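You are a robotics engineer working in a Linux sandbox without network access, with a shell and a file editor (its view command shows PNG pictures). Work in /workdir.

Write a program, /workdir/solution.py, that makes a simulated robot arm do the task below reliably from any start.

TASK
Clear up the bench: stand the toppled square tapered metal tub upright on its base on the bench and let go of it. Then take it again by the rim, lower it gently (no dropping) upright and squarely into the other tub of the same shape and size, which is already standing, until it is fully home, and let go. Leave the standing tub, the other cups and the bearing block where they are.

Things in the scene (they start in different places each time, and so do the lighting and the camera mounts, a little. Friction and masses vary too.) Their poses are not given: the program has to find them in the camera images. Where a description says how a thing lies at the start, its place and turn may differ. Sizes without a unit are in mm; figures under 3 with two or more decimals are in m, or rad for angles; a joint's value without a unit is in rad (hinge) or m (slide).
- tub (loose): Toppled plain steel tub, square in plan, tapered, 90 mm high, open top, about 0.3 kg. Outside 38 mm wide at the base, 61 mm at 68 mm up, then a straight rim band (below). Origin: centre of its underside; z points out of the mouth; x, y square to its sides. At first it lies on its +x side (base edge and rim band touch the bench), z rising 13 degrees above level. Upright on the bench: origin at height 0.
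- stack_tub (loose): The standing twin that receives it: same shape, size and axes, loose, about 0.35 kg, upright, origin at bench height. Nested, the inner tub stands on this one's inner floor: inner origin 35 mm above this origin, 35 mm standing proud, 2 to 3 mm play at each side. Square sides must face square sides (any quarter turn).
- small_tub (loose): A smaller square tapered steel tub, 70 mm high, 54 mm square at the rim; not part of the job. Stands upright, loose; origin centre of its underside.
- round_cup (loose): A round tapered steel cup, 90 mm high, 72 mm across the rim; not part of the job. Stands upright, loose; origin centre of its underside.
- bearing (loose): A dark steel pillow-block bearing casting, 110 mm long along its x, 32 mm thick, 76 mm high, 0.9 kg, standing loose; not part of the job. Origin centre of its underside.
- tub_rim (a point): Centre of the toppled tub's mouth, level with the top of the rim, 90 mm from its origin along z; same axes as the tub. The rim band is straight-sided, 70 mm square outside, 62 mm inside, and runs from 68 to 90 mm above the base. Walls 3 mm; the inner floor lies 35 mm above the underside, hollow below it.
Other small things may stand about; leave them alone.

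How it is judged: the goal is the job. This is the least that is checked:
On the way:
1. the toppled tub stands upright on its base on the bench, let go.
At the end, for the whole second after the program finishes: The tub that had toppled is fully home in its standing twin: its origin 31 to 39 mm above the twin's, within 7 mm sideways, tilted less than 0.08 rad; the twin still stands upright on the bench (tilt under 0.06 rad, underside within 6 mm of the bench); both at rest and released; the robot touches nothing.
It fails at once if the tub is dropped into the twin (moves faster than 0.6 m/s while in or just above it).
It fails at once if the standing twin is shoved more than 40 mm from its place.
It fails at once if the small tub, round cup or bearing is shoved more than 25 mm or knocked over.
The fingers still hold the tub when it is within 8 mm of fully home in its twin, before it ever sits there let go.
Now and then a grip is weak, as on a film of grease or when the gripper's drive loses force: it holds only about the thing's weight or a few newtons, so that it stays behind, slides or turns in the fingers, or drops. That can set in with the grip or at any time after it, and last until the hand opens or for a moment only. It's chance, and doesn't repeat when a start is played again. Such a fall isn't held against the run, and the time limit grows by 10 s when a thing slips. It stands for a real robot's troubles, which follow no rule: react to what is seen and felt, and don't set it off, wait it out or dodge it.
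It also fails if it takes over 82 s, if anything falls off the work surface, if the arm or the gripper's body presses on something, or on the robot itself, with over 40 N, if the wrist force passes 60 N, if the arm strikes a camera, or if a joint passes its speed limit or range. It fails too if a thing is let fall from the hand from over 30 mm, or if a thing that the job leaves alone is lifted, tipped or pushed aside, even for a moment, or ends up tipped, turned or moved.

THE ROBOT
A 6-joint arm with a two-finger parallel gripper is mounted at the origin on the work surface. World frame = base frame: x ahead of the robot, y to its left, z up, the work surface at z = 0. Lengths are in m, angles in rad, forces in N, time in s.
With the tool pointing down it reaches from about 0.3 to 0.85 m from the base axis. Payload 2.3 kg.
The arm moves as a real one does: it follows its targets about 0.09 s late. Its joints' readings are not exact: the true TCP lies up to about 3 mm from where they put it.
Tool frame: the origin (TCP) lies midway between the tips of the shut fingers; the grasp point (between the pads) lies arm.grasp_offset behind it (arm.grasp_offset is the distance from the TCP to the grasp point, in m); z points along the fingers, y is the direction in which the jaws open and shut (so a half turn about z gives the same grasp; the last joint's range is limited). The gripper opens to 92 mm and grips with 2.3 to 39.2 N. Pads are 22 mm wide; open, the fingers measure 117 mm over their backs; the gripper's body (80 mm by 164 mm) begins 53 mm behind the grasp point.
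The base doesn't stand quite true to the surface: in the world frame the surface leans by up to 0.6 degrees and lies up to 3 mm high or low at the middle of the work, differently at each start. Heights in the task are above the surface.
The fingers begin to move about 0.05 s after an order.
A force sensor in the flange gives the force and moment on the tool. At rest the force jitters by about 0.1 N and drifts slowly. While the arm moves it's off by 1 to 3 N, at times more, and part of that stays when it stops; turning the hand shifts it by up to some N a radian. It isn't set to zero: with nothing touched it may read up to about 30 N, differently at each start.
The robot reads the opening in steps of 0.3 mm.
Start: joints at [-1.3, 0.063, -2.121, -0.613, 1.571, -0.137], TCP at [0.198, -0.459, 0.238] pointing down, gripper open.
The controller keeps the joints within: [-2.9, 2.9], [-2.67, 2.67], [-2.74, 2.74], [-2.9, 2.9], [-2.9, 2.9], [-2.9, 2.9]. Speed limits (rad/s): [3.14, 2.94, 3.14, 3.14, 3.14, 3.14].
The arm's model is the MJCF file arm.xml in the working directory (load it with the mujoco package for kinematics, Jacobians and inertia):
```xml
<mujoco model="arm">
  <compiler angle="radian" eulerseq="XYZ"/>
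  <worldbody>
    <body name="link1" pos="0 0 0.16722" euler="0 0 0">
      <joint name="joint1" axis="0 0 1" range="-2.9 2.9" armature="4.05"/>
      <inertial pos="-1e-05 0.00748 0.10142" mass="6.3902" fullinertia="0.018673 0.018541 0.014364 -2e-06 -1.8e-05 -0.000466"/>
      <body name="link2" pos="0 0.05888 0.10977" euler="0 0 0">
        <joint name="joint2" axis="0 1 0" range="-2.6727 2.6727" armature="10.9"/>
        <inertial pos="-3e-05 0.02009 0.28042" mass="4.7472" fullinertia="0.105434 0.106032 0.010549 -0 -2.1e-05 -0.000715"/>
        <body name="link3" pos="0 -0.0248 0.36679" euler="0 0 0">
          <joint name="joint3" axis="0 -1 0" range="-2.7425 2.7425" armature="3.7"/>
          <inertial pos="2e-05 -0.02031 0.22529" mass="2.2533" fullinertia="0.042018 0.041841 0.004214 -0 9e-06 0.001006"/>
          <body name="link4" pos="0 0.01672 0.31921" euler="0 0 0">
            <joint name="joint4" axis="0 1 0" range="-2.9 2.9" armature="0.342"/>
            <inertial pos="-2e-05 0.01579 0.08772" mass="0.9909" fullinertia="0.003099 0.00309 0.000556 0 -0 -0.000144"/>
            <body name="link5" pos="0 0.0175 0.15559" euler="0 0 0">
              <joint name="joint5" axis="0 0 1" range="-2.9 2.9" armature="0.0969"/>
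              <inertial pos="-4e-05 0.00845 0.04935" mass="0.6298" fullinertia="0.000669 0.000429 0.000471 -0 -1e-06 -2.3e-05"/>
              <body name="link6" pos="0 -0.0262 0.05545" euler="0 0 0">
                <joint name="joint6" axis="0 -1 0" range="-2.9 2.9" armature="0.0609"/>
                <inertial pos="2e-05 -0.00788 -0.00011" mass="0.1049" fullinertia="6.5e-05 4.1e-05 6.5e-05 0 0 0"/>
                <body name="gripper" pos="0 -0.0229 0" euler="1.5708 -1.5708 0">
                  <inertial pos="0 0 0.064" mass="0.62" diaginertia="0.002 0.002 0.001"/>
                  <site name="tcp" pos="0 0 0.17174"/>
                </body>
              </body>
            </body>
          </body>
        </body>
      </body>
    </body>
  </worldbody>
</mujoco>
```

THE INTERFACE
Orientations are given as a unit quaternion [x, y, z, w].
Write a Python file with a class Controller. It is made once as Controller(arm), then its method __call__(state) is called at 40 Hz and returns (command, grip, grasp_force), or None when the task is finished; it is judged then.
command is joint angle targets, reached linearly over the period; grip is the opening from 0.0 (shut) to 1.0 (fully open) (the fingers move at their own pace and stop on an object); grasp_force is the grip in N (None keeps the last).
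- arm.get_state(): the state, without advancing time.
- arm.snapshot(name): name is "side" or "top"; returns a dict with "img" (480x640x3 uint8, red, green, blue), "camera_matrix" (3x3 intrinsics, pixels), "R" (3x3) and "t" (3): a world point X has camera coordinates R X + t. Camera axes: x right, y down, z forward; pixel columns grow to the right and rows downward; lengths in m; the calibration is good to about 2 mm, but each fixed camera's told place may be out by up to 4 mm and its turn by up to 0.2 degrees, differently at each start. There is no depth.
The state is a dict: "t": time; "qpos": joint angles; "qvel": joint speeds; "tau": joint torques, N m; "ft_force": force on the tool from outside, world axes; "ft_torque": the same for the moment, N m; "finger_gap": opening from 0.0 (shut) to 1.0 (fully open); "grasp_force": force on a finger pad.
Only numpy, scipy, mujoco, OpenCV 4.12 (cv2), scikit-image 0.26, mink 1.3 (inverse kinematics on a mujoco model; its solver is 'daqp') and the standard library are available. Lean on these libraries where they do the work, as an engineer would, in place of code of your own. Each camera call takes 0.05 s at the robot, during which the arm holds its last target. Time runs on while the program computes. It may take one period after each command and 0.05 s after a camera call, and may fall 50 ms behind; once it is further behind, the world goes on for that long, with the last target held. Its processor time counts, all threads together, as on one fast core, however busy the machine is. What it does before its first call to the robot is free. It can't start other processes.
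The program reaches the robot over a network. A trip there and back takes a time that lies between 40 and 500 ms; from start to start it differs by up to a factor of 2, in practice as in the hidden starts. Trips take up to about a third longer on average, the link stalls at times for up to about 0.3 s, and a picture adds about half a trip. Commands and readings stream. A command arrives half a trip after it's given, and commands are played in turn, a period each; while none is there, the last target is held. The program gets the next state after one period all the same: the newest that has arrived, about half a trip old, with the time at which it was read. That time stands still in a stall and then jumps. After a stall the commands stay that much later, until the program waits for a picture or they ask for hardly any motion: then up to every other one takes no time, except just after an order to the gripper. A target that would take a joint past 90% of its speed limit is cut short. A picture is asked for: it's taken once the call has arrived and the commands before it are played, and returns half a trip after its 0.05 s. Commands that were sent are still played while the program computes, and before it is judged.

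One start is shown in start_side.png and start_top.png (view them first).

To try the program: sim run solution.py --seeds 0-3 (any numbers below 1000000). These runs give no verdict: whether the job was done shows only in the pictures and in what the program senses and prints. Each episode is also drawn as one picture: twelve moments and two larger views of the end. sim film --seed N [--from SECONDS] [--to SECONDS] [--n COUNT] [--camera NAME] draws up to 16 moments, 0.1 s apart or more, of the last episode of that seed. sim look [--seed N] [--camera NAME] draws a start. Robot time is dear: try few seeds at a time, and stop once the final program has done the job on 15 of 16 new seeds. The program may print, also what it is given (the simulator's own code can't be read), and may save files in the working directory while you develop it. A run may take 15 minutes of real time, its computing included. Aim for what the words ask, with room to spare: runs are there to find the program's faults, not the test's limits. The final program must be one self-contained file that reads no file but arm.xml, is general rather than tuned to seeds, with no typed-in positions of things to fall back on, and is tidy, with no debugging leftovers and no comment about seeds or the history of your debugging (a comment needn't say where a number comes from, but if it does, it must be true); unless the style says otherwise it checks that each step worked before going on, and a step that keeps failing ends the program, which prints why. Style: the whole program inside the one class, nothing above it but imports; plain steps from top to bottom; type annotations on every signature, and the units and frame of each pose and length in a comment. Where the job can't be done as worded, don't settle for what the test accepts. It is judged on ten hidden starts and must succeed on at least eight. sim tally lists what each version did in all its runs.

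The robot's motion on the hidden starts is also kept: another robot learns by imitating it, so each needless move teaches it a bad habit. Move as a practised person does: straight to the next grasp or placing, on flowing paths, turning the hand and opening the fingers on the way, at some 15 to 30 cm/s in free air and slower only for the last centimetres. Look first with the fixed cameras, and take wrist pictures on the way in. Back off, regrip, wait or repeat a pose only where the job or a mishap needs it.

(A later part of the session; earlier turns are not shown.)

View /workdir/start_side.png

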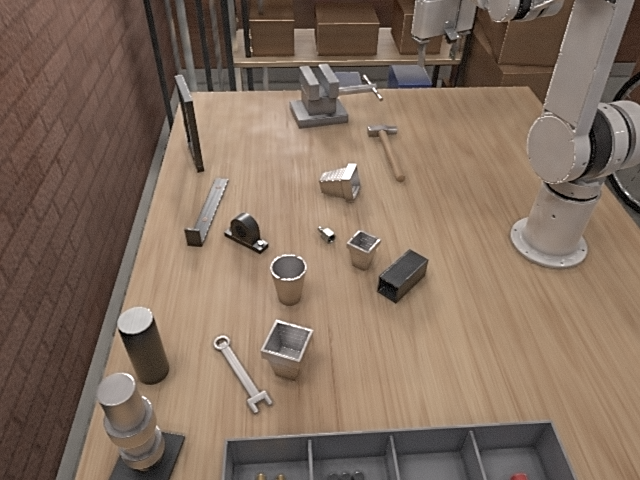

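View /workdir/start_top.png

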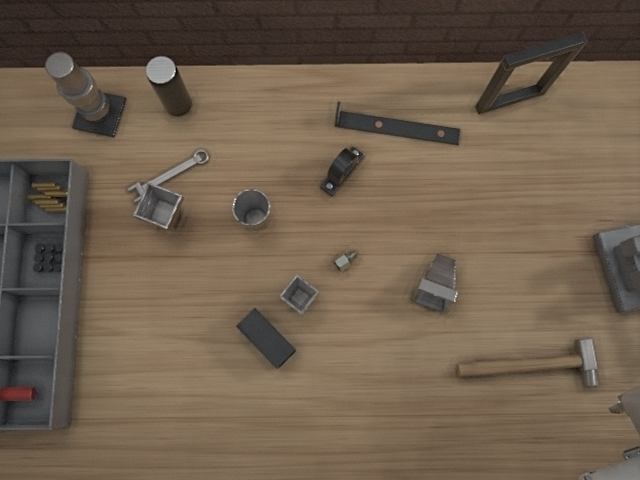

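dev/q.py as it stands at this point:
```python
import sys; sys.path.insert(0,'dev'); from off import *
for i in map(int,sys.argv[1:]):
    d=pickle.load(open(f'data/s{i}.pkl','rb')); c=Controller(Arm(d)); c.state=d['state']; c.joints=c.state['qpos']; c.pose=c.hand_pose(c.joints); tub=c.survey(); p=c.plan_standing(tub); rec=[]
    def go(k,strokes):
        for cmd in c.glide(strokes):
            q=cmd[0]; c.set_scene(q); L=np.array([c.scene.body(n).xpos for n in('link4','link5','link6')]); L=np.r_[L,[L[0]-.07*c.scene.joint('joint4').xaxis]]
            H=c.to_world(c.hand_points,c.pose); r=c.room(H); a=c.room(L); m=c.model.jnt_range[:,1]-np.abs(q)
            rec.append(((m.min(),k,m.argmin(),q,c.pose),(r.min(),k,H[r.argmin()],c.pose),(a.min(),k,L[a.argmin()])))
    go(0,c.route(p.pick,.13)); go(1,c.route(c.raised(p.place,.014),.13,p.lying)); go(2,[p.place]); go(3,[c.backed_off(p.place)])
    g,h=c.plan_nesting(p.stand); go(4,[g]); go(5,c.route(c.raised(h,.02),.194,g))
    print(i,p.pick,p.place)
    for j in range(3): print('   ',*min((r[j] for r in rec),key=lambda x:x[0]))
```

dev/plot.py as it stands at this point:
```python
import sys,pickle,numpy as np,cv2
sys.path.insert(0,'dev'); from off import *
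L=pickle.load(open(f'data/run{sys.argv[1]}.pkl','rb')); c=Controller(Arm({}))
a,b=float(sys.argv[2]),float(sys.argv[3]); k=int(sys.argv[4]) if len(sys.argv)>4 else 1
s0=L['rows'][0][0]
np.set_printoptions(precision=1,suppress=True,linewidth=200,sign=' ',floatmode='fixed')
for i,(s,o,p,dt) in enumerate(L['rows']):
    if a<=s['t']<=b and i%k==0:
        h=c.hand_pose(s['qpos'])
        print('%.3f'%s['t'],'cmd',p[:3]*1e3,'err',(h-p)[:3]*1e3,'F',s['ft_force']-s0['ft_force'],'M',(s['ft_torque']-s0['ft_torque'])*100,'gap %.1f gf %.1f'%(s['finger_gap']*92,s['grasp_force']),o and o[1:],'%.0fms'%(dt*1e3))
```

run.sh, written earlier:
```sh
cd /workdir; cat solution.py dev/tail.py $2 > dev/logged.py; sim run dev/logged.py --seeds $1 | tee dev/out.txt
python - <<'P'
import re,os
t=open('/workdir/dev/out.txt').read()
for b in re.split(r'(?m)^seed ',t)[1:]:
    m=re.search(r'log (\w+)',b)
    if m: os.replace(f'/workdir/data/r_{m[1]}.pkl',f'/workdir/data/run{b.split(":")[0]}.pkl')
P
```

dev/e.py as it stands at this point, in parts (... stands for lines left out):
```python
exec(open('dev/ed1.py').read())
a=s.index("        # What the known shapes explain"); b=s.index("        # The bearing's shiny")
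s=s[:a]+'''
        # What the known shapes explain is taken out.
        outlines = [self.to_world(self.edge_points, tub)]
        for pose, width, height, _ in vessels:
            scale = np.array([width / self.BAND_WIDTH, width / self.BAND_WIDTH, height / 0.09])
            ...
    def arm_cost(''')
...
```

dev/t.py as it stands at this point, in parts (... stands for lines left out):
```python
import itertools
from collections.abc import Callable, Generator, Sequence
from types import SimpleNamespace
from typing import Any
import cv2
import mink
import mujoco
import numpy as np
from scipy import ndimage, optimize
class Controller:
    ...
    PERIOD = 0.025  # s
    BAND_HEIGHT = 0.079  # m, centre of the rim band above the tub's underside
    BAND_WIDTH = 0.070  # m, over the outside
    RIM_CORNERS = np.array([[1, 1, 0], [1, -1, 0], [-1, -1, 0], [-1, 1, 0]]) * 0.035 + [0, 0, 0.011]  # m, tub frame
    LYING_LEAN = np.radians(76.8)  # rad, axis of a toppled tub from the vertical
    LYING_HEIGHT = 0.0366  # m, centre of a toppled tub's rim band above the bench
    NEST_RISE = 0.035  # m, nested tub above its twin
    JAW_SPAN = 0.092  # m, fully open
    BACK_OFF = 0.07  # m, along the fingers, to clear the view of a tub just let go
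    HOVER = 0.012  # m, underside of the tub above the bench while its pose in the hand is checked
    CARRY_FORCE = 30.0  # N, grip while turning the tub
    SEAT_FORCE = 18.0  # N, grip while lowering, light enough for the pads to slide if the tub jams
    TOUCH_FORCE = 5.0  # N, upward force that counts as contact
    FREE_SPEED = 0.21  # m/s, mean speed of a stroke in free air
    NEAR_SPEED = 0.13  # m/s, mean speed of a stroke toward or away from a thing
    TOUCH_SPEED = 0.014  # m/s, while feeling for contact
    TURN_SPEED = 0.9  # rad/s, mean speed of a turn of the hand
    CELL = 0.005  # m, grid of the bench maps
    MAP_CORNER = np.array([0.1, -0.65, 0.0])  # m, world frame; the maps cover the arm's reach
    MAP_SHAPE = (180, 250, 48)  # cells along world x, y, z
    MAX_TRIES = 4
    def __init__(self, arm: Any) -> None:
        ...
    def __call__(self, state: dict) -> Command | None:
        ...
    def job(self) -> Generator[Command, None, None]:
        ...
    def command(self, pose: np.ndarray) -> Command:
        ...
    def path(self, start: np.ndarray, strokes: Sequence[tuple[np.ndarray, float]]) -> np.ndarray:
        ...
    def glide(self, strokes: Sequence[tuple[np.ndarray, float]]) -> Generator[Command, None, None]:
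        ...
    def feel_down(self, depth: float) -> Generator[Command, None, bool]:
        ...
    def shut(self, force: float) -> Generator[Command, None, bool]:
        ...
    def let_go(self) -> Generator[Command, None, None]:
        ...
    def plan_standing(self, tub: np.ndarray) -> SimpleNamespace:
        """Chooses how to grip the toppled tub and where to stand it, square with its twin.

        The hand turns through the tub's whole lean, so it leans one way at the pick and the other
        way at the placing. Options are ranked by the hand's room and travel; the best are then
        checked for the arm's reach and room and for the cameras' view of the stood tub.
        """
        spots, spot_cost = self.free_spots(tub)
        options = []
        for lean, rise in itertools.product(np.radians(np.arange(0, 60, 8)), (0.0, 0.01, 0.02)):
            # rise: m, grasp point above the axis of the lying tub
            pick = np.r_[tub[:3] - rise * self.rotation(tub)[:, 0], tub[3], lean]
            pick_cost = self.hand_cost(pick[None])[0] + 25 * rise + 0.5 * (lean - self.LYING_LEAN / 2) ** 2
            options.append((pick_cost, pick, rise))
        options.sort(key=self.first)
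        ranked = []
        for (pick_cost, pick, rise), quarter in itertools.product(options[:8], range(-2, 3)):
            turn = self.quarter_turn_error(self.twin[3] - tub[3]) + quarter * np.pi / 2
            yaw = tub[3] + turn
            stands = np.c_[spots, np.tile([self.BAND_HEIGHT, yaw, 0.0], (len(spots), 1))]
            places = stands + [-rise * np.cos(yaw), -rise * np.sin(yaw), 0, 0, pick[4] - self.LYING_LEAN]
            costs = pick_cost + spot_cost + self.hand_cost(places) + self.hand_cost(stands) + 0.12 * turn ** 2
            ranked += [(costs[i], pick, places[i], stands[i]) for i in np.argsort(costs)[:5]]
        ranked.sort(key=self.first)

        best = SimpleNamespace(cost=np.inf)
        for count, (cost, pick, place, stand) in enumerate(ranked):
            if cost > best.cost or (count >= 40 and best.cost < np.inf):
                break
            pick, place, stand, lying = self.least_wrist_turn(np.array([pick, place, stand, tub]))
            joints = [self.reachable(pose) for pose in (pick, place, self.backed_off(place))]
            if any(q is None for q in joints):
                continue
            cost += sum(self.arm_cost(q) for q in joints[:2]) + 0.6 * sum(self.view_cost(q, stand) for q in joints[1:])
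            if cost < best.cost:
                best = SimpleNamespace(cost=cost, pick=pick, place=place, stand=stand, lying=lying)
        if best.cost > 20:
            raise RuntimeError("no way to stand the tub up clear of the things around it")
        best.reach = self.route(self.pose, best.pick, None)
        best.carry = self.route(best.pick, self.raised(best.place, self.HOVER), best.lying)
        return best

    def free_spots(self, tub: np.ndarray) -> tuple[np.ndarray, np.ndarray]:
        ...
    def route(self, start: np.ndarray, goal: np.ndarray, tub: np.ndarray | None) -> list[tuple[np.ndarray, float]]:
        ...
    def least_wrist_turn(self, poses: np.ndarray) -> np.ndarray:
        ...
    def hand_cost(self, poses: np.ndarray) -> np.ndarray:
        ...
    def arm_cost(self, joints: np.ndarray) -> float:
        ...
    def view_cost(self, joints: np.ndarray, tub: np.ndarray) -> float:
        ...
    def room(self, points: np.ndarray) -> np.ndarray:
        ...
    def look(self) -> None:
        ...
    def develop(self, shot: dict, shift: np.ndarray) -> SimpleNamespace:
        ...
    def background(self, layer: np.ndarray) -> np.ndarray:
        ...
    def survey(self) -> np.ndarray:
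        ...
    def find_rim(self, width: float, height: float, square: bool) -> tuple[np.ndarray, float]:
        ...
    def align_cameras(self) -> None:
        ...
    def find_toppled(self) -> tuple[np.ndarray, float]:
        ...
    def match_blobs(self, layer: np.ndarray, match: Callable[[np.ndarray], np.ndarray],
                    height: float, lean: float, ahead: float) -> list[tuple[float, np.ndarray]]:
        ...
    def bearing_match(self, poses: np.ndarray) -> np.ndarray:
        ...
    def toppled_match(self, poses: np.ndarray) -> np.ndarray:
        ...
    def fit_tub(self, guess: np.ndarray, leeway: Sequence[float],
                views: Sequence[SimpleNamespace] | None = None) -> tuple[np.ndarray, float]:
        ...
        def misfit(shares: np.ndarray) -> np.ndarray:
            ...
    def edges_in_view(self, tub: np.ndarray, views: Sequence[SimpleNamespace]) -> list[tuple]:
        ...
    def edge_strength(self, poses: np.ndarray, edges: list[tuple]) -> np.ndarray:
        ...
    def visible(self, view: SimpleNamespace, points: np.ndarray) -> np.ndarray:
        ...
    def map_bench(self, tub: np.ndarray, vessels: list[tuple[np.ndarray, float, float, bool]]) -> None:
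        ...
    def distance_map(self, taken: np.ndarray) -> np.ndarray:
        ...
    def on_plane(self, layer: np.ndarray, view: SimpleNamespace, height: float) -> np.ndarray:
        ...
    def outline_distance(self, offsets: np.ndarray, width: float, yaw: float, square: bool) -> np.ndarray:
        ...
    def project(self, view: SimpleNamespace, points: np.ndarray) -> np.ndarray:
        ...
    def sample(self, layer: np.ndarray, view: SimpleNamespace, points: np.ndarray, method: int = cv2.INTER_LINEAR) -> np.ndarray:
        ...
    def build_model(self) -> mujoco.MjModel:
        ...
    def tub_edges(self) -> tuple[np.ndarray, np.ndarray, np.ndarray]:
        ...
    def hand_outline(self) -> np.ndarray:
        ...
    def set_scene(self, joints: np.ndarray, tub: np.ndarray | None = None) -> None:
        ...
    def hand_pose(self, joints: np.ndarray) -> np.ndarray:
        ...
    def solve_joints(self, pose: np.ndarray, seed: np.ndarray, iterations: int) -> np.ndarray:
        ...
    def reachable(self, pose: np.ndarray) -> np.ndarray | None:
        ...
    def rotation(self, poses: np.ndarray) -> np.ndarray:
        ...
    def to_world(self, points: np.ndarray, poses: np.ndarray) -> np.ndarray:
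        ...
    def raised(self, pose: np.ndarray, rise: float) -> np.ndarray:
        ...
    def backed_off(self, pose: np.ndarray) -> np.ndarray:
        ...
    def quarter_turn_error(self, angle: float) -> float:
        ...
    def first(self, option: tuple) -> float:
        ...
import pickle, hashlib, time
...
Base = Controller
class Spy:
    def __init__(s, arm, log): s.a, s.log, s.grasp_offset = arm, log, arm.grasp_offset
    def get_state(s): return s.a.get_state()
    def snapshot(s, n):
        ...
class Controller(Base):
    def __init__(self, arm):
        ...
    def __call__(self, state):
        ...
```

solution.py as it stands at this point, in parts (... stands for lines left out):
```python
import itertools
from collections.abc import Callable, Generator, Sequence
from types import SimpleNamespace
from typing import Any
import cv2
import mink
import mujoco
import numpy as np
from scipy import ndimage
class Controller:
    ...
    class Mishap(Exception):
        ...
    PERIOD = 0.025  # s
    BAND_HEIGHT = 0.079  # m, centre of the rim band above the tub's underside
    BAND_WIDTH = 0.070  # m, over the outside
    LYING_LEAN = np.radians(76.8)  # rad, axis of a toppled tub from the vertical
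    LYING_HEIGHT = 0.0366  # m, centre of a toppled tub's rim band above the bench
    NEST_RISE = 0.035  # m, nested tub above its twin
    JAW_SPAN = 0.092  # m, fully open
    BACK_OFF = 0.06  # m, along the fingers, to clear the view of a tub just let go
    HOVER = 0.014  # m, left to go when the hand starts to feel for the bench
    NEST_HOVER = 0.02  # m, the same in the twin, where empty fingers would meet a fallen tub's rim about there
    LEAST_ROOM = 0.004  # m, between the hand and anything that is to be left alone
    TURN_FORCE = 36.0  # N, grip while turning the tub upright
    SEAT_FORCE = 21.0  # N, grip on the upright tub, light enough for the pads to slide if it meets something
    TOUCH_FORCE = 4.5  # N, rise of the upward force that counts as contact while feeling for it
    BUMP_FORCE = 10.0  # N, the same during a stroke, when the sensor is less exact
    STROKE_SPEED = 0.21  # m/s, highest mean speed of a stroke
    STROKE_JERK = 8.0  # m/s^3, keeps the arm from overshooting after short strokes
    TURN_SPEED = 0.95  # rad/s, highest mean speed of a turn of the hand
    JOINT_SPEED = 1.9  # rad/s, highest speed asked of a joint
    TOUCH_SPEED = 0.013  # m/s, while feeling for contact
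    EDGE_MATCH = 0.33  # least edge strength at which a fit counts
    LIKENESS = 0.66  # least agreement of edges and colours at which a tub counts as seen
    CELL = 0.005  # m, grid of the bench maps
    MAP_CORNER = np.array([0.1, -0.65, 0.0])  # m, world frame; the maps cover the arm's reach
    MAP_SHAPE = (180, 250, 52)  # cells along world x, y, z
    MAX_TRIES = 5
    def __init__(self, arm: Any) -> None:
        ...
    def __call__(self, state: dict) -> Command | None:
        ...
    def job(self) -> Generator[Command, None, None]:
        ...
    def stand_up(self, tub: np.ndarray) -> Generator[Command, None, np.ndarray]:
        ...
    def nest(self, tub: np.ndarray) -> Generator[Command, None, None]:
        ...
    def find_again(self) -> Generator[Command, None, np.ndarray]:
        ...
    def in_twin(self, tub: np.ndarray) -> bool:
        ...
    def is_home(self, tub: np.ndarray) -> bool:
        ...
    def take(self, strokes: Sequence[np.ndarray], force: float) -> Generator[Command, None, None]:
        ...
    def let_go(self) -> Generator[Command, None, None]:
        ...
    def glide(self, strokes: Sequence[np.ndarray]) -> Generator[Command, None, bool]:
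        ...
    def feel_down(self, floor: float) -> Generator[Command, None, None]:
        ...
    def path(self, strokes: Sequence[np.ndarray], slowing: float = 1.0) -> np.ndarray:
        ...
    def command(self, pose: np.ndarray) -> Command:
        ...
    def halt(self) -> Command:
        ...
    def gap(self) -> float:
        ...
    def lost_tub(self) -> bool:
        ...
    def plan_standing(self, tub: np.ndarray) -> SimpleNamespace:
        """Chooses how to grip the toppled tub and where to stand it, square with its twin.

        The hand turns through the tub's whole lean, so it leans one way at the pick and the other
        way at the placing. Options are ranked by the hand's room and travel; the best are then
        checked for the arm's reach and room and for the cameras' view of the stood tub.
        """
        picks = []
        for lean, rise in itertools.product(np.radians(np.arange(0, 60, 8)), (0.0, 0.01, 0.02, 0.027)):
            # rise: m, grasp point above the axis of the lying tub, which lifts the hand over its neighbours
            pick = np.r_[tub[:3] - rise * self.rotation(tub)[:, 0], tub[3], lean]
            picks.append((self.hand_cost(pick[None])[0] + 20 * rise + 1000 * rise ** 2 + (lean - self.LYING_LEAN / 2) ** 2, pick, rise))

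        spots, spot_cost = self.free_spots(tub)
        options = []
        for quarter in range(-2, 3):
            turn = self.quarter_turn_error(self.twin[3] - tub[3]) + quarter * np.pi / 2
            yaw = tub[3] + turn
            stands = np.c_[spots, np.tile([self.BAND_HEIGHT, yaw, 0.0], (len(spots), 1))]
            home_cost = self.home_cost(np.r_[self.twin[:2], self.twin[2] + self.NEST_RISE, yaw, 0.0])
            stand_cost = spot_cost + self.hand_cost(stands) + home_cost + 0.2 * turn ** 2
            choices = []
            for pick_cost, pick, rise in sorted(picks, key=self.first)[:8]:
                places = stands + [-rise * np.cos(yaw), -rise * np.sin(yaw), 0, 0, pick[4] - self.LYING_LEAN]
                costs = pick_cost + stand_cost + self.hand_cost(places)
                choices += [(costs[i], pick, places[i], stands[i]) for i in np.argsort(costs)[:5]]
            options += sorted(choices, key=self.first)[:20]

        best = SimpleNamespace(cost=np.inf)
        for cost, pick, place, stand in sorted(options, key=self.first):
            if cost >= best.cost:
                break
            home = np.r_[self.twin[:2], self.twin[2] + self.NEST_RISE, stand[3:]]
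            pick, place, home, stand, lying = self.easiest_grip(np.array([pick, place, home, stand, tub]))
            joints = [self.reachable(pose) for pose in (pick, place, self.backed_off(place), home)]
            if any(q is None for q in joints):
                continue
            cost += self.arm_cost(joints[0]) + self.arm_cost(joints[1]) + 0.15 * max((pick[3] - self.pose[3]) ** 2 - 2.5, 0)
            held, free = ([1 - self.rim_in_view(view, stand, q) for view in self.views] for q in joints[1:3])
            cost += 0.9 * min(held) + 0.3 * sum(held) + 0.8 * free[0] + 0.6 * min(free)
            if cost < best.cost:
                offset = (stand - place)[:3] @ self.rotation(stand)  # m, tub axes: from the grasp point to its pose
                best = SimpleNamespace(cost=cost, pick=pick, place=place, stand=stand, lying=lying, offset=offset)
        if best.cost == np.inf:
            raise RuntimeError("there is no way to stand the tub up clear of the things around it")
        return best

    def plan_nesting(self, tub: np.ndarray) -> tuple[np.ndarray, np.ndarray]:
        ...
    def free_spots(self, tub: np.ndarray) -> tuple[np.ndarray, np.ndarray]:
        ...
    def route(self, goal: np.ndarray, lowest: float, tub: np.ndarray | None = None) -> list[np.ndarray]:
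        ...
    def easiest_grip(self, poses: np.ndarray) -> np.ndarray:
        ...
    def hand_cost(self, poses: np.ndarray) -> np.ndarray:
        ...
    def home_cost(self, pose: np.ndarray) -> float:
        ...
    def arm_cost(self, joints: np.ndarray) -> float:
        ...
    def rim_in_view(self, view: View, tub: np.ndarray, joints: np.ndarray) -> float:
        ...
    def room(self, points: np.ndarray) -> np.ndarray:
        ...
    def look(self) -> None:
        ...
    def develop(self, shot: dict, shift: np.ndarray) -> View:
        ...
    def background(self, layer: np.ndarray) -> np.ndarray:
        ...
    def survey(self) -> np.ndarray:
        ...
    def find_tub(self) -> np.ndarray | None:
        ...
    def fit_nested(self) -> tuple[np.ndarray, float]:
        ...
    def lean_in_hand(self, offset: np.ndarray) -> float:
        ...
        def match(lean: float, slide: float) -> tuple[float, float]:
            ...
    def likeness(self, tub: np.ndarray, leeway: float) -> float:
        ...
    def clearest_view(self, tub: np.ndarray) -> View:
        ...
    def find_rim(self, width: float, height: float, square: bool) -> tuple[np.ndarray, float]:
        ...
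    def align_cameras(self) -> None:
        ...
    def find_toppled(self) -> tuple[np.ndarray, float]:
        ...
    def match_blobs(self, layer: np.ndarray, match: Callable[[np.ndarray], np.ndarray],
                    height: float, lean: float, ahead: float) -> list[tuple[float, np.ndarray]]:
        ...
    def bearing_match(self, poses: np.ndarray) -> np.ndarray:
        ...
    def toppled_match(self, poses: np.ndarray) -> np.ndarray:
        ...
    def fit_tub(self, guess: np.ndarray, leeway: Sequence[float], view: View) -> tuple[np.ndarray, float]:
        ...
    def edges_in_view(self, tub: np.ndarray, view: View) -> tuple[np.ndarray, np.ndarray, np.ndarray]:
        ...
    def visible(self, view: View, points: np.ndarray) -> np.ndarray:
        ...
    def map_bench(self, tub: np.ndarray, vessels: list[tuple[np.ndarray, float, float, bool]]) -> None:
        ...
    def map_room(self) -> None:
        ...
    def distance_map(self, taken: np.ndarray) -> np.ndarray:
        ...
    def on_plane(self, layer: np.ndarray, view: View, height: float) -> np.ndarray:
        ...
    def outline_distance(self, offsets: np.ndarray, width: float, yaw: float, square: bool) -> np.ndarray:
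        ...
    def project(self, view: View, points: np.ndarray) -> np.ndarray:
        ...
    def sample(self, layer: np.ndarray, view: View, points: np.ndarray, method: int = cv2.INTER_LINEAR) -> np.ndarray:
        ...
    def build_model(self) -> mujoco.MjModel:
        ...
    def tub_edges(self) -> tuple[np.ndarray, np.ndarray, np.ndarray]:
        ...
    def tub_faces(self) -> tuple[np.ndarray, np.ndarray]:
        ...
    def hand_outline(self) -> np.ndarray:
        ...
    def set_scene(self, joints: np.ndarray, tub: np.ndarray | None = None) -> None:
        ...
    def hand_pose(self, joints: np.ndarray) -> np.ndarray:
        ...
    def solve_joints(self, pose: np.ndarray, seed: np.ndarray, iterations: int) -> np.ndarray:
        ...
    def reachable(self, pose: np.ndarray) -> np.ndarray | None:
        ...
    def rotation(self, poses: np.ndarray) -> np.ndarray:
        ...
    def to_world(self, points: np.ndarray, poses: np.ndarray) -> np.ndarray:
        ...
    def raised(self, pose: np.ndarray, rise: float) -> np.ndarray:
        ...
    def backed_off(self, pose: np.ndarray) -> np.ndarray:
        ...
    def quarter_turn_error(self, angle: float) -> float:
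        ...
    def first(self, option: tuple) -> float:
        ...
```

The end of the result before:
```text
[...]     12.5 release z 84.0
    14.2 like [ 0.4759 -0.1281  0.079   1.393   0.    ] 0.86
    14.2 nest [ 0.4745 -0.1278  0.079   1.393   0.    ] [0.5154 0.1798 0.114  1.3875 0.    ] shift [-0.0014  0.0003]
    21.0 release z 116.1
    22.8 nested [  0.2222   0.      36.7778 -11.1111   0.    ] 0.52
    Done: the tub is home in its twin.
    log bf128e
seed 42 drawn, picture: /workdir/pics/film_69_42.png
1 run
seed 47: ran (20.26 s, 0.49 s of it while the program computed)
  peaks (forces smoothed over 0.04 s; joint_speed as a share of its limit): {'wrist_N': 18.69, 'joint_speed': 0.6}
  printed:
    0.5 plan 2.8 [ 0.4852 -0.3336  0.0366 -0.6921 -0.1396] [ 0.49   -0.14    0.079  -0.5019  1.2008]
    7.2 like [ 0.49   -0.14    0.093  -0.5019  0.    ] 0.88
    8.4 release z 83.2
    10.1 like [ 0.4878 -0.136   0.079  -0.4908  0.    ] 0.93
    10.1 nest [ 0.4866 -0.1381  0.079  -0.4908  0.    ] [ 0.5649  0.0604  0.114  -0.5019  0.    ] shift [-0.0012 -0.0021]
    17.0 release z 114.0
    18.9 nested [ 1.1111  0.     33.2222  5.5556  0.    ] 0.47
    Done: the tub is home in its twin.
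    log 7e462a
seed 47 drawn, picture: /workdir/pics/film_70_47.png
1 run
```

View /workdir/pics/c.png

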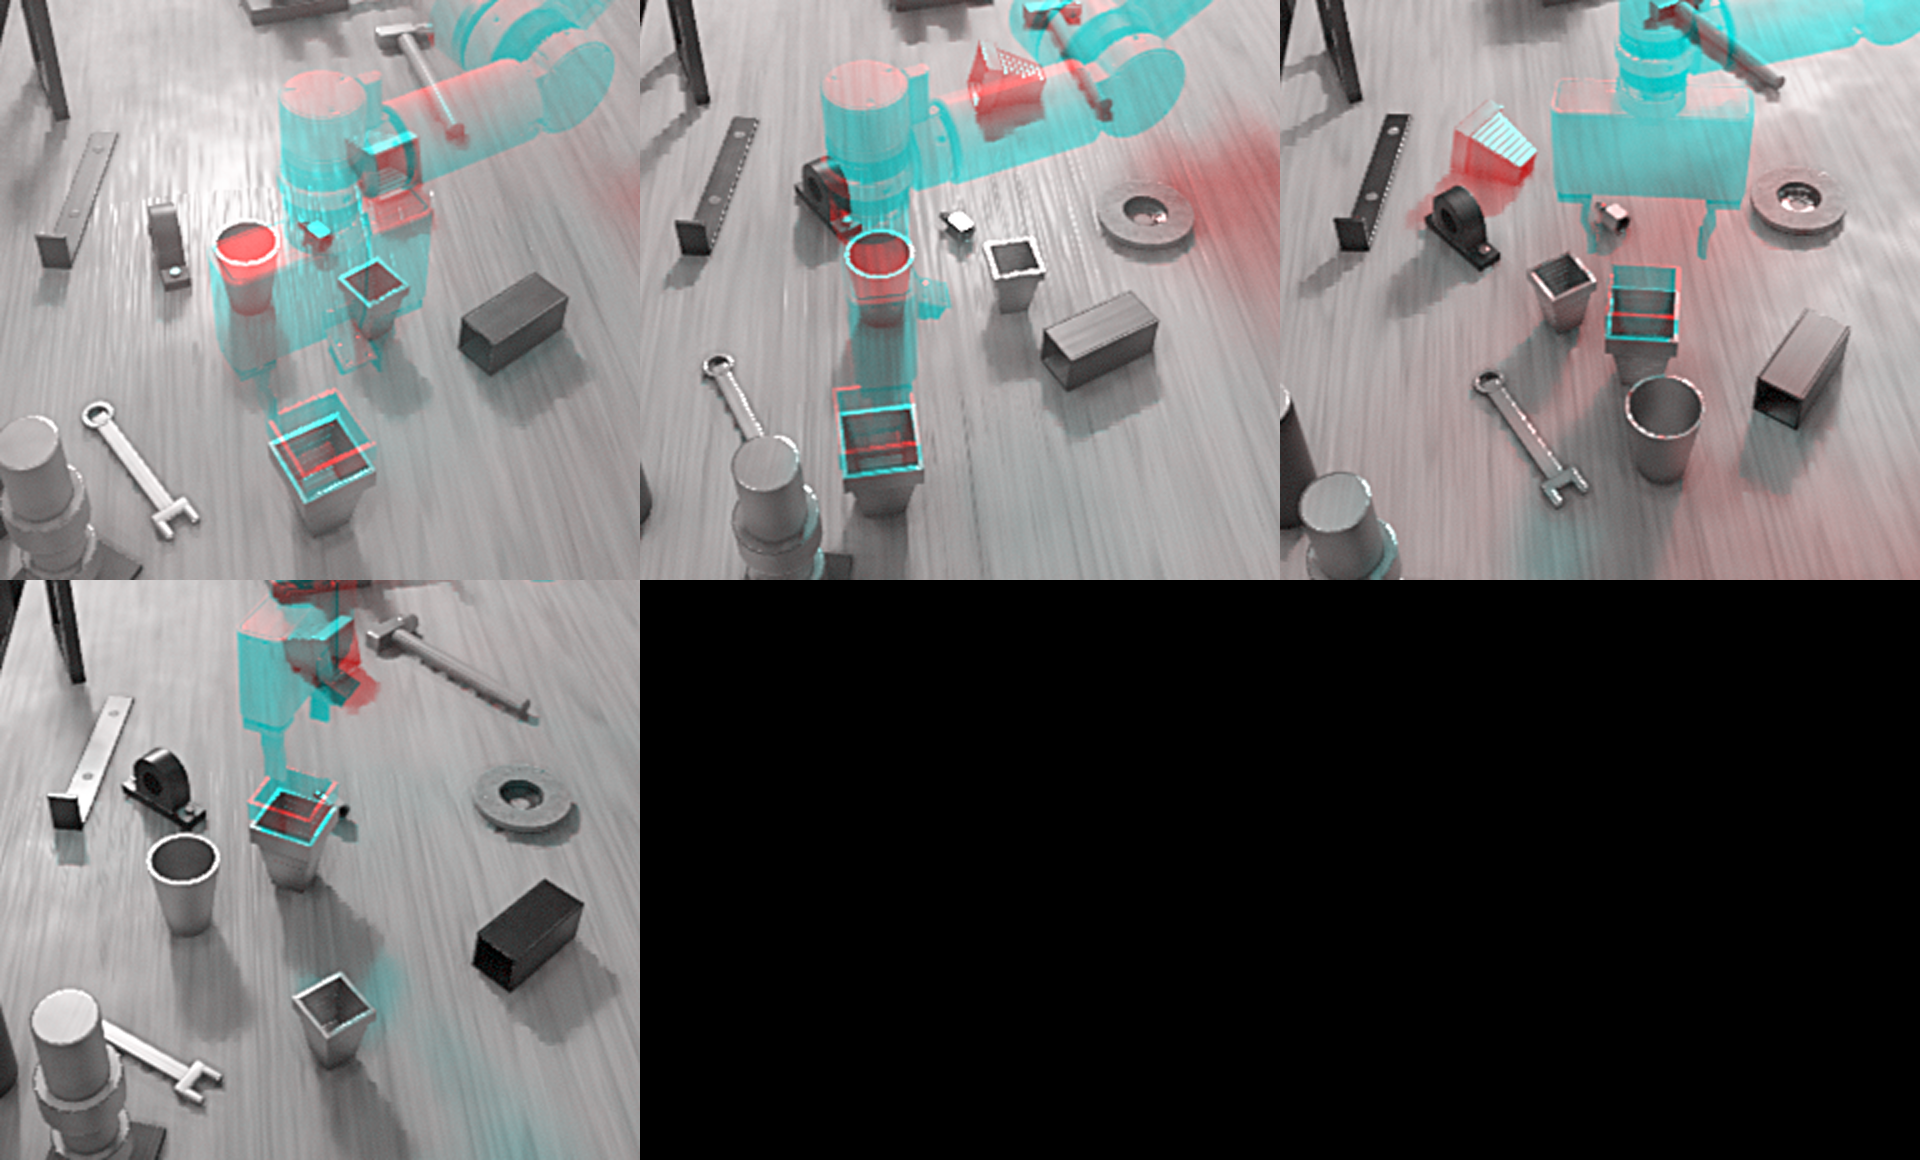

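```bash
cd /workdir; cat > dev/e.py <<'E'
exec(open('dev/ed1.py').read())
rep("(pick, place, self.backed_off(place), home)]","(place, self.backed_off(place), pick, self.raised(pick, 0.1), home)]")
rep("            cost += self.arm_cost(joints[0]) + self.arm_cost(joints[1]) + 0.15 * max((pick[3] - self.pose[3]) ** 2 - 2.5, 0)\n","""            cost += self.arm_cost(joints[0]) + max(self.arm_cost(q) for q in joints[2:4])
            cost += 0.15 * max((pick[3] - self.pose[3]) ** 2 - 2.5, 0)
""")
rep("for q in joints[1:3])","for q in joints[:2])")
rep("JOINT_SPEED = 1.9","JOINT_SPEED = 2.2")
open('solution.py','w').write(s)
E
python dev/e.py;  python dev/q.py 29 6 | grep -A1 '^[0-9]'
mk(){ cat > dev/f$1.py <<E
Inner = Controller
class Controller(Inner):
    grips = 0; n = 0; was = False
    def __call__(self, state):
        out = super().__call__(state)
        if self.holding and not self.was: self.grips += 1; self.n = 0
        self.was = self.holding; self.n += 1
        if out is not None and self.holding and self.grips == $2 and ($3): out = $4
        return out
E
}
mk D 2 "self.n > 40 and np.linalg.norm((self.pose-self.h)[:2]) < 3e-3 and 0.163 < self.pose[2] < 0.18" "(out[0], 0.79, 2.3)"
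bash dev/run.sh 9 dev/fA.py;  bash dev/run.sh 12 dev/fD.py; bash dev/run.sh 14 dev/fC.py
```

```text
29 [ 0.414 -0.129  0.037 -1.119 -0.279] [ 0.535 -0.14   0.079 -1.176  1.061]
    0.04561522056854095 0 2 [-0.567  0.3   -2.647 -1.572  1.45   0.548] [ 0.375 -0.188  0.151 -1.127 -0.23 ]
--
6 [ 0.433 -0.158  0.037 -1.253 -0.14 ] [ 0.565 -0.14   0.079 -1.823  1.201]
    0.18935410109434736 0 2 [-0.663  0.208 -2.503 -1.231  1.513  0.568] [ 0.38  -0.225  0.157 -1.233 -0.108]
seed 9: ran (23.83 s, 1.99 s of it while the program computed)
  peaks (forces smoothed over 0.04 s; joint_speed as a share of its limit): {'wrist_N': 12.25, 'joint_speed': 0.62}
  printed:
    0.3 plan 3.8 [ 0.6519 -0.2881  0.0366 -1.4257  0.6981] [ 0.55   -0.185   0.079   0.7641 -0.6423]
    8.5 like [ 0.55   -0.185   0.093   0.7641  0.    ] 0.7
    8.5 like [ 0.55   -0.185   0.093   0.7641  0.    ] 0.7
    8.5 like [ 0.55   -0.185   0.076   0.7641  0.    ] 0.73
    The tub has turned in the fingers by -32 degrees.
    10.0 like [ 0.55   -0.185   0.107   0.7641  0.    ] 0.63
    10.0 like [ 0.55   -0.185   0.107   0.7641  0.    ] 0.63
    10.0 like [ 0.55   -0.185   0.09    0.7641  0.    ] 0.76
    11.4 release z 94.3
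    12.9 like [ 0.5653 -0.1592  0.079   0.7697  0.    ] 0.84
    12.9 nest [ 0.5709 -0.165   0.079   0.7697  0.    ] [0.504  0.1271 0.114  0.7641 0.    ] shift [ 0.0055 -0.0058]
    18.3 release z 114.9
    19.8 nested [ 2.      0.     41.2222 -5.5556  0.    ] 0.48
    Try 1, at 19.8 s: the tub does not look fully home.
    19.8 release z 194.0
    22.4 nested [ 2.4444  0.     41.4444 11.1111  0.    ] 0.43
    Done: the tub is home in its twin.
    log 6986c7
seed 9 drawn, picture: /workdir/pics/film_71_9.png
1 run
seed 12: ran (18.12 s, 0.5 s of it while the program computed)
  peaks (forces smoothed over 0.04 s; joint_speed as a share of its limit): {'wrist_N': 15.5, 'joint_speed': 0.55}
  printed:
    0.6 plan 1.9 [ 0.5883 -0.0864  0.0366 -2.1444 -0.4189] [ 0.52    0.01    0.079  -1.8208  0.9215]
    7.5 like [ 0.52    0.01    0.093  -1.8208  0.    ] 0.82
    8.4 release z 85.1
    10.2 like [ 0.52    0.0124  0.079  -1.8152  0.    ] 0.84
    10.2 nest [ 0.5206  0.0123  0.079  -1.8152  0.    ] [ 0.4751  0.1247  0.114  -1.8208  0.    ] shift [ 0.0006 -0.0001]
    Try 1, at 13.6 s: the tub slipped out of the fingers.
    13.6 release z 134.1
    Stopped: the fingers do not open.
    log 6e1e55
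seed 12 drawn, picture: /workdir/pics/film_72_12.png
1 run
seed 14: ran (20.72 s, 1.38 s of it while the program computed)
  peaks (forces smoothed over 0.04 s; joint_speed as a share of its limit): {'wrist_N': 14.5, 'joint_speed': 0.7}
  printed:
    0.3 plan 2.6 [ 0.4873 -0.2744  0.0366 -0.5958 -0.2793] [ 0.475  -0.125   0.079  -0.365   1.0612]
    6.5 like [ 0.475 -0.125  0.093 -0.365  0.   ] 0.91
    7.7 release z 81.2
    9.1 like [ 0.475  -0.1237  0.079  -0.3594  0.    ] 0.94
    9.1 nest [ 0.4746 -0.1248  0.079  -0.3594  0.    ] [ 0.6635  0.0433  0.114  -0.365   0.    ] shift [-0.0004 -0.0012]
    Try 1, at 13.1 s: the tub slipped out of the fingers.
    13.1 release z 160.8
    16.7 nested [ -5.1111   0.      17.4444 -61.1111   0.    ] 0.29
    16.7 like [0.6615 0.0356 0.079  1.1336 0.    ] 0.67
    16.7 like [ 0.2433  0.4939  0.0366 -1.5401  1.3404] 0.5
    16.7 like [0.2464 0.5131 0.079  0.0111 0.    ] 0.58
    18.8 nested [  0.       0.      -0.4444 -16.6667   0.    ] 0.3
    18.8 like [0.6615 0.0356 0.079  1.1336 0.    ] 0.68
    18.8 like [ 0.2433  0.4942  0.0366 -1.5401  1.3404] 0.51
    18.8 like [0.2462 0.5129 0.079  0.0056 0.    ] 0.58
    Stopped: the tub is nowhere to be seen, standing or on its side.
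    log 3cdcc9
seed 14 drawn, picture: /workdir/pics/film_73_14.png
1 run
```

```bash
cd /workdir; python dev/plot.py 12 13.0 14.6 3 | cut -c1-150; python dev/plot.py 9 11.0 12 3 | cut -c1-150; python dev/plot.py 9 16 18.6 5 | cut -c1-150; sim film --seed 9 --from 10.8 --to 12.3 --n 12;  python - <<'E'
import cv2,numpy as np
cv2.imwrite('pics/z.png',np.vstack([cv2.imread(f'pics/film_{n}.png')[675:] for n in ('71_9','72_12','73_14')]))
E
```

View /workdir/pics/z.png

```text
13.033 cmd [ 475.1  124.7  161.7] err [  9.5 -25.5  32.1] F [ 0.5  1.5 -2.6] M [ 15.5   3.7   5.5] gap 70.2 gf 21.0 (0.0, 21.0) 0ms
13.108 cmd [ 475.1  124.7  151.1] err [  5.5 -13.9  40.2] F [-0.4  2.6 -1.8] M [14.2 -1.1  5.2] gap 70.2 gf 21.0 (0.0, 21.0) 0ms
13.183 cmd [ 475.1  124.7  142.5] err [ 3.1 -5.8 43.5] F [-0.6  1.7 -0.2] M [ 9.1  0.7  5.9] gap 70.5 gf 0.0 (0.0, 21.0) 0ms
13.258 cmd [ 475.1  124.7  136.8] err [ 1.9 -1.7 40.1] F [-0.3  1.6  0.9] M [ 6.6 -3.4  7.0] gap 72.1 gf 0.0 (0.0, 21.0) 0ms
13.333 cmd [ 475.1  124.7  134.4] err [ 1.0 -0.5 30.9] F [ 0.2  2.4 -0.2] M [ 7.8 -5.8  4.6] gap 68.9 gf 0.0 (0.0, 21.0) 0ms
13.408 cmd [ 475.1  124.7  134.1] err [ 0.3 -0.6 19.1] F [-0.4  2.6  0.4] M [ 5.3 -3.8  7.3] gap 60.6 gf 0.0 (0.0, 21.0) 0ms
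13.483 cmd [ 475.1  124.7  134.1] err [-0.4 -0.7  8.8] F [-0.5  1.1 -0.3] M [ 6.5 -4.2  4.9] gap 51.0 gf 0.0 (0.0, 21.0) 0ms
13.558 cmd [ 475.1  124.7  134.1] err [-0.9 -0.8  1.8] F [-0.5  0.9  0.4] M [ 7.1 -5.5  6.3] gap 41.0 gf 0.0 (0.0, 21.0) 0ms
13.633 cmd [ 475.1  124.7  134.1] err [-0.7 -0.7 -1.0] F [-0.3  1.5  0.1] M [ 5.9 -3.2  7.5] gap 31.4 gf 0.0 (1.0, 21.0) 0ms
13.708 cmd [ 475.1  124.7  134.1] err [-0.1 -0.7 -0.4] F [-0.9  1.0  0.3] M [ 8.0 -4.2  4.9] gap 21.5 gf 0.0 (1.0, 21.0) 0ms
13.783 cmd [ 475.1  124.7  134.1] err [ 0.4 -0.6  0.8] F [-0.4  1.5  0.1] M [ 6.0 -3.4  7.4] gap 11.5 gf 0.0 (1.0, 21.0) 0ms
13.858 cmd [ 475.1  124.7  134.1] err [ 0.6 -0.6  1.4] F [-0.2  1.6  0.5] M [ 4.8 -3.9  6.6] gap 3.8 gf 0.0 (1.0, 21.0) 0ms
13.933 cmd [ 475.1  124.7  134.1] err [ 0.6 -0.4  1.4] F [-0.1  1.8  0.5] M [ 5.9 -3.1  6.8] gap 9.9 gf 0.0 (1.0, 21.0) 0ms
14.008 cmd [ 475.1  124.7  134.1] err [ 0.6 -0.3  1.4] F [-0.2  1.5  0.2] M [ 6.2 -4.2  6.4] gap 18.9 gf 0.0 (1.0, 21.0) 0ms
14.083 cmd [ 475.1  124.7  134.1] err [ 0.5 -0.2  1.2] F [ 0.2  1.6  0.2] M [ 5.9 -3.9  5.6] gap 28.5 gf 0.0 (1.0, 21.0) 1ms
14.158 cmd [ 475.1  124.7  134.1] err [ 0.4 -0.1  0.8] F [-0.3  1.7  0.6] M [ 6.2 -3.8  6.0] gap 38.5 gf 0.0 (1.0, 21.0) 0ms
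14.233 cmd [ 475.1  124.7  134.1] err [ 0.3 -0.0  0.5] F [ 0.1  1.4  1.6] M [ 5.0  0.3  6.3] gap 44.9 gf 20.9 (1.0, 21.0) 0ms
14.308 cmd [ 475.1  124.7  134.1] err [ 0.4  0.0  0.5] F [-0.6  1.5  2.5] M [  8.0  13.2   7.2] gap 44.9 gf 21.0 (1.0, 21.0) 0ms
14.383 cmd [ 475.1  124.7  134.1] err [ 0.4  0.0  0.5] F [-0.6  1.8  2.8] M [  6.7  13.8   6.9] gap 44.9 gf 21.0 (1.0, 21.0) 0ms
14.458 cmd [ 475.1  124.7  134.1] err [ 0.4  0.0  0.5] F [-0.7  1.5  2.9] M [  8.5  16.0   7.2] gap 44.9 gf 21.0 (1.0, 21.0) 0ms
14.533 cmd [ 475.1  124.7  134.1] err [ 0.4  0.0  0.5] F [-0.7  1.5  3.6] M [  8.4  18.5   5.5] gap 44.9 gf 21.0 (1.0, 21.0) 1ms
11.000 cmd [ 550.0 -185.0   96.6] err [ 0.5 -0.4  3.3] F [-4.6  5.4 -3.3] M [ 10.6 -22.8 -13.8] gap 69.9 gf 21.0 (0.0, 21.0) 0ms
11.075 cmd [ 550.0 -185.0   95.6] err [ 0.5 -0.3  3.3] F [-5.4  5.5 -3.4] M [ 11.8 -21.3 -13.1] gap 69.9 gf 21.0 (0.0, 21.0) 1ms
11.150 cmd [ 550.0 -185.0   94.7] err [ 0.3 -0.2  3.1] F [-5.2  5.3 -3.3] M [ 11.0 -20.5 -12.0] gap 69.9 gf 21.0 (0.0, 21.0) 0ms
11.225 cmd [ 550.0 -185.0   93.7] err [ 0.1 -0.1  2.9] F [-4.7  5.3 -3.5] M [ 11.5 -20.3 -12.0] gap 69.9 gf 21.0 (0.0, 21.0) 0ms
11.300 cmd [ 550.0 -185.0   92.7] err [ 0.1 -0.0  2.9] F [-4.8  5.3 -3.0] M [ 11.7 -20.7 -12.2] gap 69.9 gf 21.0 (0.0, 21.0) 0ms
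11.375 cmd [ 550.0 -185.0   91.7] err [ 0.1 -0.1  2.9] F [-5.1  4.9 -2.2] M [ 10.8 -12.7 -11.2] gap 69.9 gf 21.0 (0.0, 21.0) 0ms
11.450 cmd [ 550.0 -185.0   94.3] err [ 0.5 -0.2 -0.1] F [-5.7  5.3  2.2] M [ 31.1 -15.4  -8.7] gap 69.9 gf 21.0 (1.0, 21.0) 0ms
11.525 cmd [ 550.0 -185.0   94.3] err [ 0.8 -0.4 -0.4] F [-6.5  4.6  6.3] M [40.3 -8.7 -7.3] gap 69.9 gf 21.0 (1.0, 21.0) 1ms
11.600 cmd [ 550.0 -185.0   94.3] err [ 1.0 -0.5 -0.7] F [-5.6  4.0  6.3] M [ 26.2 -39.9 -13.9] gap 69.9 gf 21.0 (1.0, 21.0) 1ms
11.675 cmd [ 550.0 -185.0   94.3] err [ 0.4 -0.2 -0.5] F [-5.2  5.5 -0.4] M [ 21.0 -30.4 -11.7] gap 74.4 gf 0.0 (1.0, 21.0) 0ms
11.750 cmd [ 550.0 -185.0   94.8] err [ 0.4 -0.2 -0.3] F [-4.9  5.3 -0.3] M [ 20.9 -32.2 -11.1] gap 83.0 gf 0.0 (1.0, 21.0) 0ms
11.825 cmd [ 549.8 -185.2   97.6] err [ 0.6  0.0 -3.0] F [-5.2  5.2 -0.4] M [ 20.2 -31.6 -12.6] gap 90.1 gf 0.0 (1.0, 21.0) 0ms
11.900 cmd [ 549.4 -185.5  103.5] err [ 0.8  0.4 -9.1] F [-5.0  5.0 -0.3] M [ 19.2 -31.8 -11.2] gap 91.7 gf 0.0 (1.0, 21.0) 0ms
11.975 cmd [ 548.9 -186.0  112.4] err [  1.0   1.1 -17.9] F [-5.0  5.0 -0.3] M [ 19.6 -32.0 -13.1] gap 92.0 gf 0.0 (1.0, 21.0) 0ms
16.058 cmd [ 504.1  127.0  162.8] err [  3.7 -11.6  29.6] F [-5.1  6.2 -2.5] M [ 35.5 -33.6 -12.8] gap 69.9 gf 21.0 (0.0, 21.0) 0ms
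16.183 cmd [ 504.0  127.1  146.0] err [ 1.7 -1.3 33.9] F [-5.7  6.5 -3.2] M [ 32.6 -34.6 -12.8] gap 69.9 gf 21.0 (0.0, 21.0) 0ms
16.308 cmd [ 504.0  127.1  136.0] err [  0.3   0.2  23.9] F [-4.7  5.4 -3.2] M [ 23.4 -37.4 -12.1] gap 69.9 gf 21.0 (0.0, 21.0) 0ms
16.433 cmd [ 504.0  127.1  134.0] err [-0.9  0.0  8.0] F [-5.1  6.3 -4.6] M [ 24.0 -38.0 -13.6] gap 69.9 gf 21.0 (0.0, 21.0) 0ms
16.558 cmd [ 504.0  127.1  132.7] err [-1.1  0.0  0.4] F [-4.2  5.2 -4.6] M [ 33.3 -47.9 -11.6] gap 69.9 gf 21.0 (0.0, 21.0) 1ms
16.683 cmd [ 504.0  127.1  131.1] err [-0.1  0.1  2.6] F [-4.9  5.6 -3.9] M [ 26.1 -36.3 -12.4] gap 69.9 gf 21.0 (0.0, 21.0) 0ms
16.808 cmd [ 504.0  127.1  130.3] err [ 1.0  0.3  4.2] F [-4.9  5.3 -3.6] M [ 25.6 -39.2 -11.9] gap 69.9 gf 21.0 (0.0, 21.0) 0ms
16.933 cmd [ 504.0  127.1  129.1] err [ 0.5  0.2  3.0] F [-4.4  5.0 -4.1] M [ 25.5 -35.9 -12.1] gap 69.9 gf 21.0 (0.0, 21.0) 0ms
17.058 cmd [ 504.0  127.1  127.5] err [-0.1  0.1  2.7] F [-4.9  5.3 -3.9] M [ 24.5 -36.7 -12.0] gap 69.9 gf 21.0 (0.0, 21.0) 0ms
17.183 cmd [ 504.0  127.1  125.9] err [ 0.3  0.2  3.4] F [-4.7  5.3 -3.6] M [ 26.1 -39.5 -12.0] gap 69.9 gf 21.0 (0.0, 21.0) 0ms
17.308 cmd [ 504.0  127.1  124.3] err [ 0.0  0.1  2.9] F [-4.7  5.0 -4.0] M [ 26.1 -38.1 -11.2] gap 69.9 gf 21.0 (0.0, 21.0) 0ms
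17.433 cmd [ 504.0  127.1  122.7] err [-0.0  0.2  2.8] F [-4.5  5.4 -3.1] M [ 31.4 -44.3 -12.9] gap 69.9 gf 21.0 (0.0, 21.0) 0ms
17.558 cmd [ 504.0  127.1  121.0] err [ 0.1  0.2  2.9] F [-4.5  5.7 -2.8] M [ 39.1 -36.8 -12.1] gap 69.9 gf 21.0 (0.0, 21.0) 0ms
17.683 cmd [ 504.0  127.1  119.4] err [ 0.0  0.1  2.9] F [-4.4  5.9 -2.9] M [ 38.9 -37.2 -13.1] gap 69.9 gf 21.0 (0.0, 21.0) 0ms
17.808 cmd [ 504.0  127.1  117.8] err [-0.0  0.1  2.8] F [-5.1  6.2 -2.9] M [ 38.5 -36.3 -12.9] gap 69.9 gf 21.0 (0.0, 21.0) 0ms
17.933 cmd [ 504.0  127.1  116.2] err [-0.0  0.1  2.8] F [-4.7  6.2 -2.9] M [ 38.6 -36.5 -12.6] gap 69.9 gf 21.0 (0.0, 21.0) 0ms
18.058 cmd [ 504.0  127.1  114.5] err [-0.0  0.1  2.8] F [-4.6  6.0 -3.3] M [ 39.5 -35.4 -12.2] gap 69.9 gf 21.0 (0.0, 21.0) 1ms
18.183 cmd [ 504.0  127.1  112.9] err [-0.0  0.1  2.8] F [-4.7  6.4 -2.9] M [ 39.1 -36.1 -13.9] gap 69.9 gf 21.0 (0.0, 21.0) 0ms
18.308 cmd [ 504.0  127.1  114.9] err [ 0.6  0.1 -0.1] F [-7.0  6.0  6.0] M [ 31.0  32.8 -12.4] gap 69.9 gf 21.0 (1.0, 21.0) 0ms
18.433 cmd [ 504.0  127.1  114.9] err [ 1.5  0.2 -0.1] F [-8.1  5.7 11.5] M [ 39.9  60.4 -13.9] gap 69.9 gf 21.0 (1.0, 21.0) 0ms
18.558 cmd [ 504.0  127.1  115.1] err [ 0.5 -0.1 -0.1] F [-4.6  5.7 -0.1] M [ 22.6 -34.8 -13.4] gap 80.2 gf 0.0 (1.0, 21.0) 0ms
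picture: /workdir/pics/part_1_9.png
```

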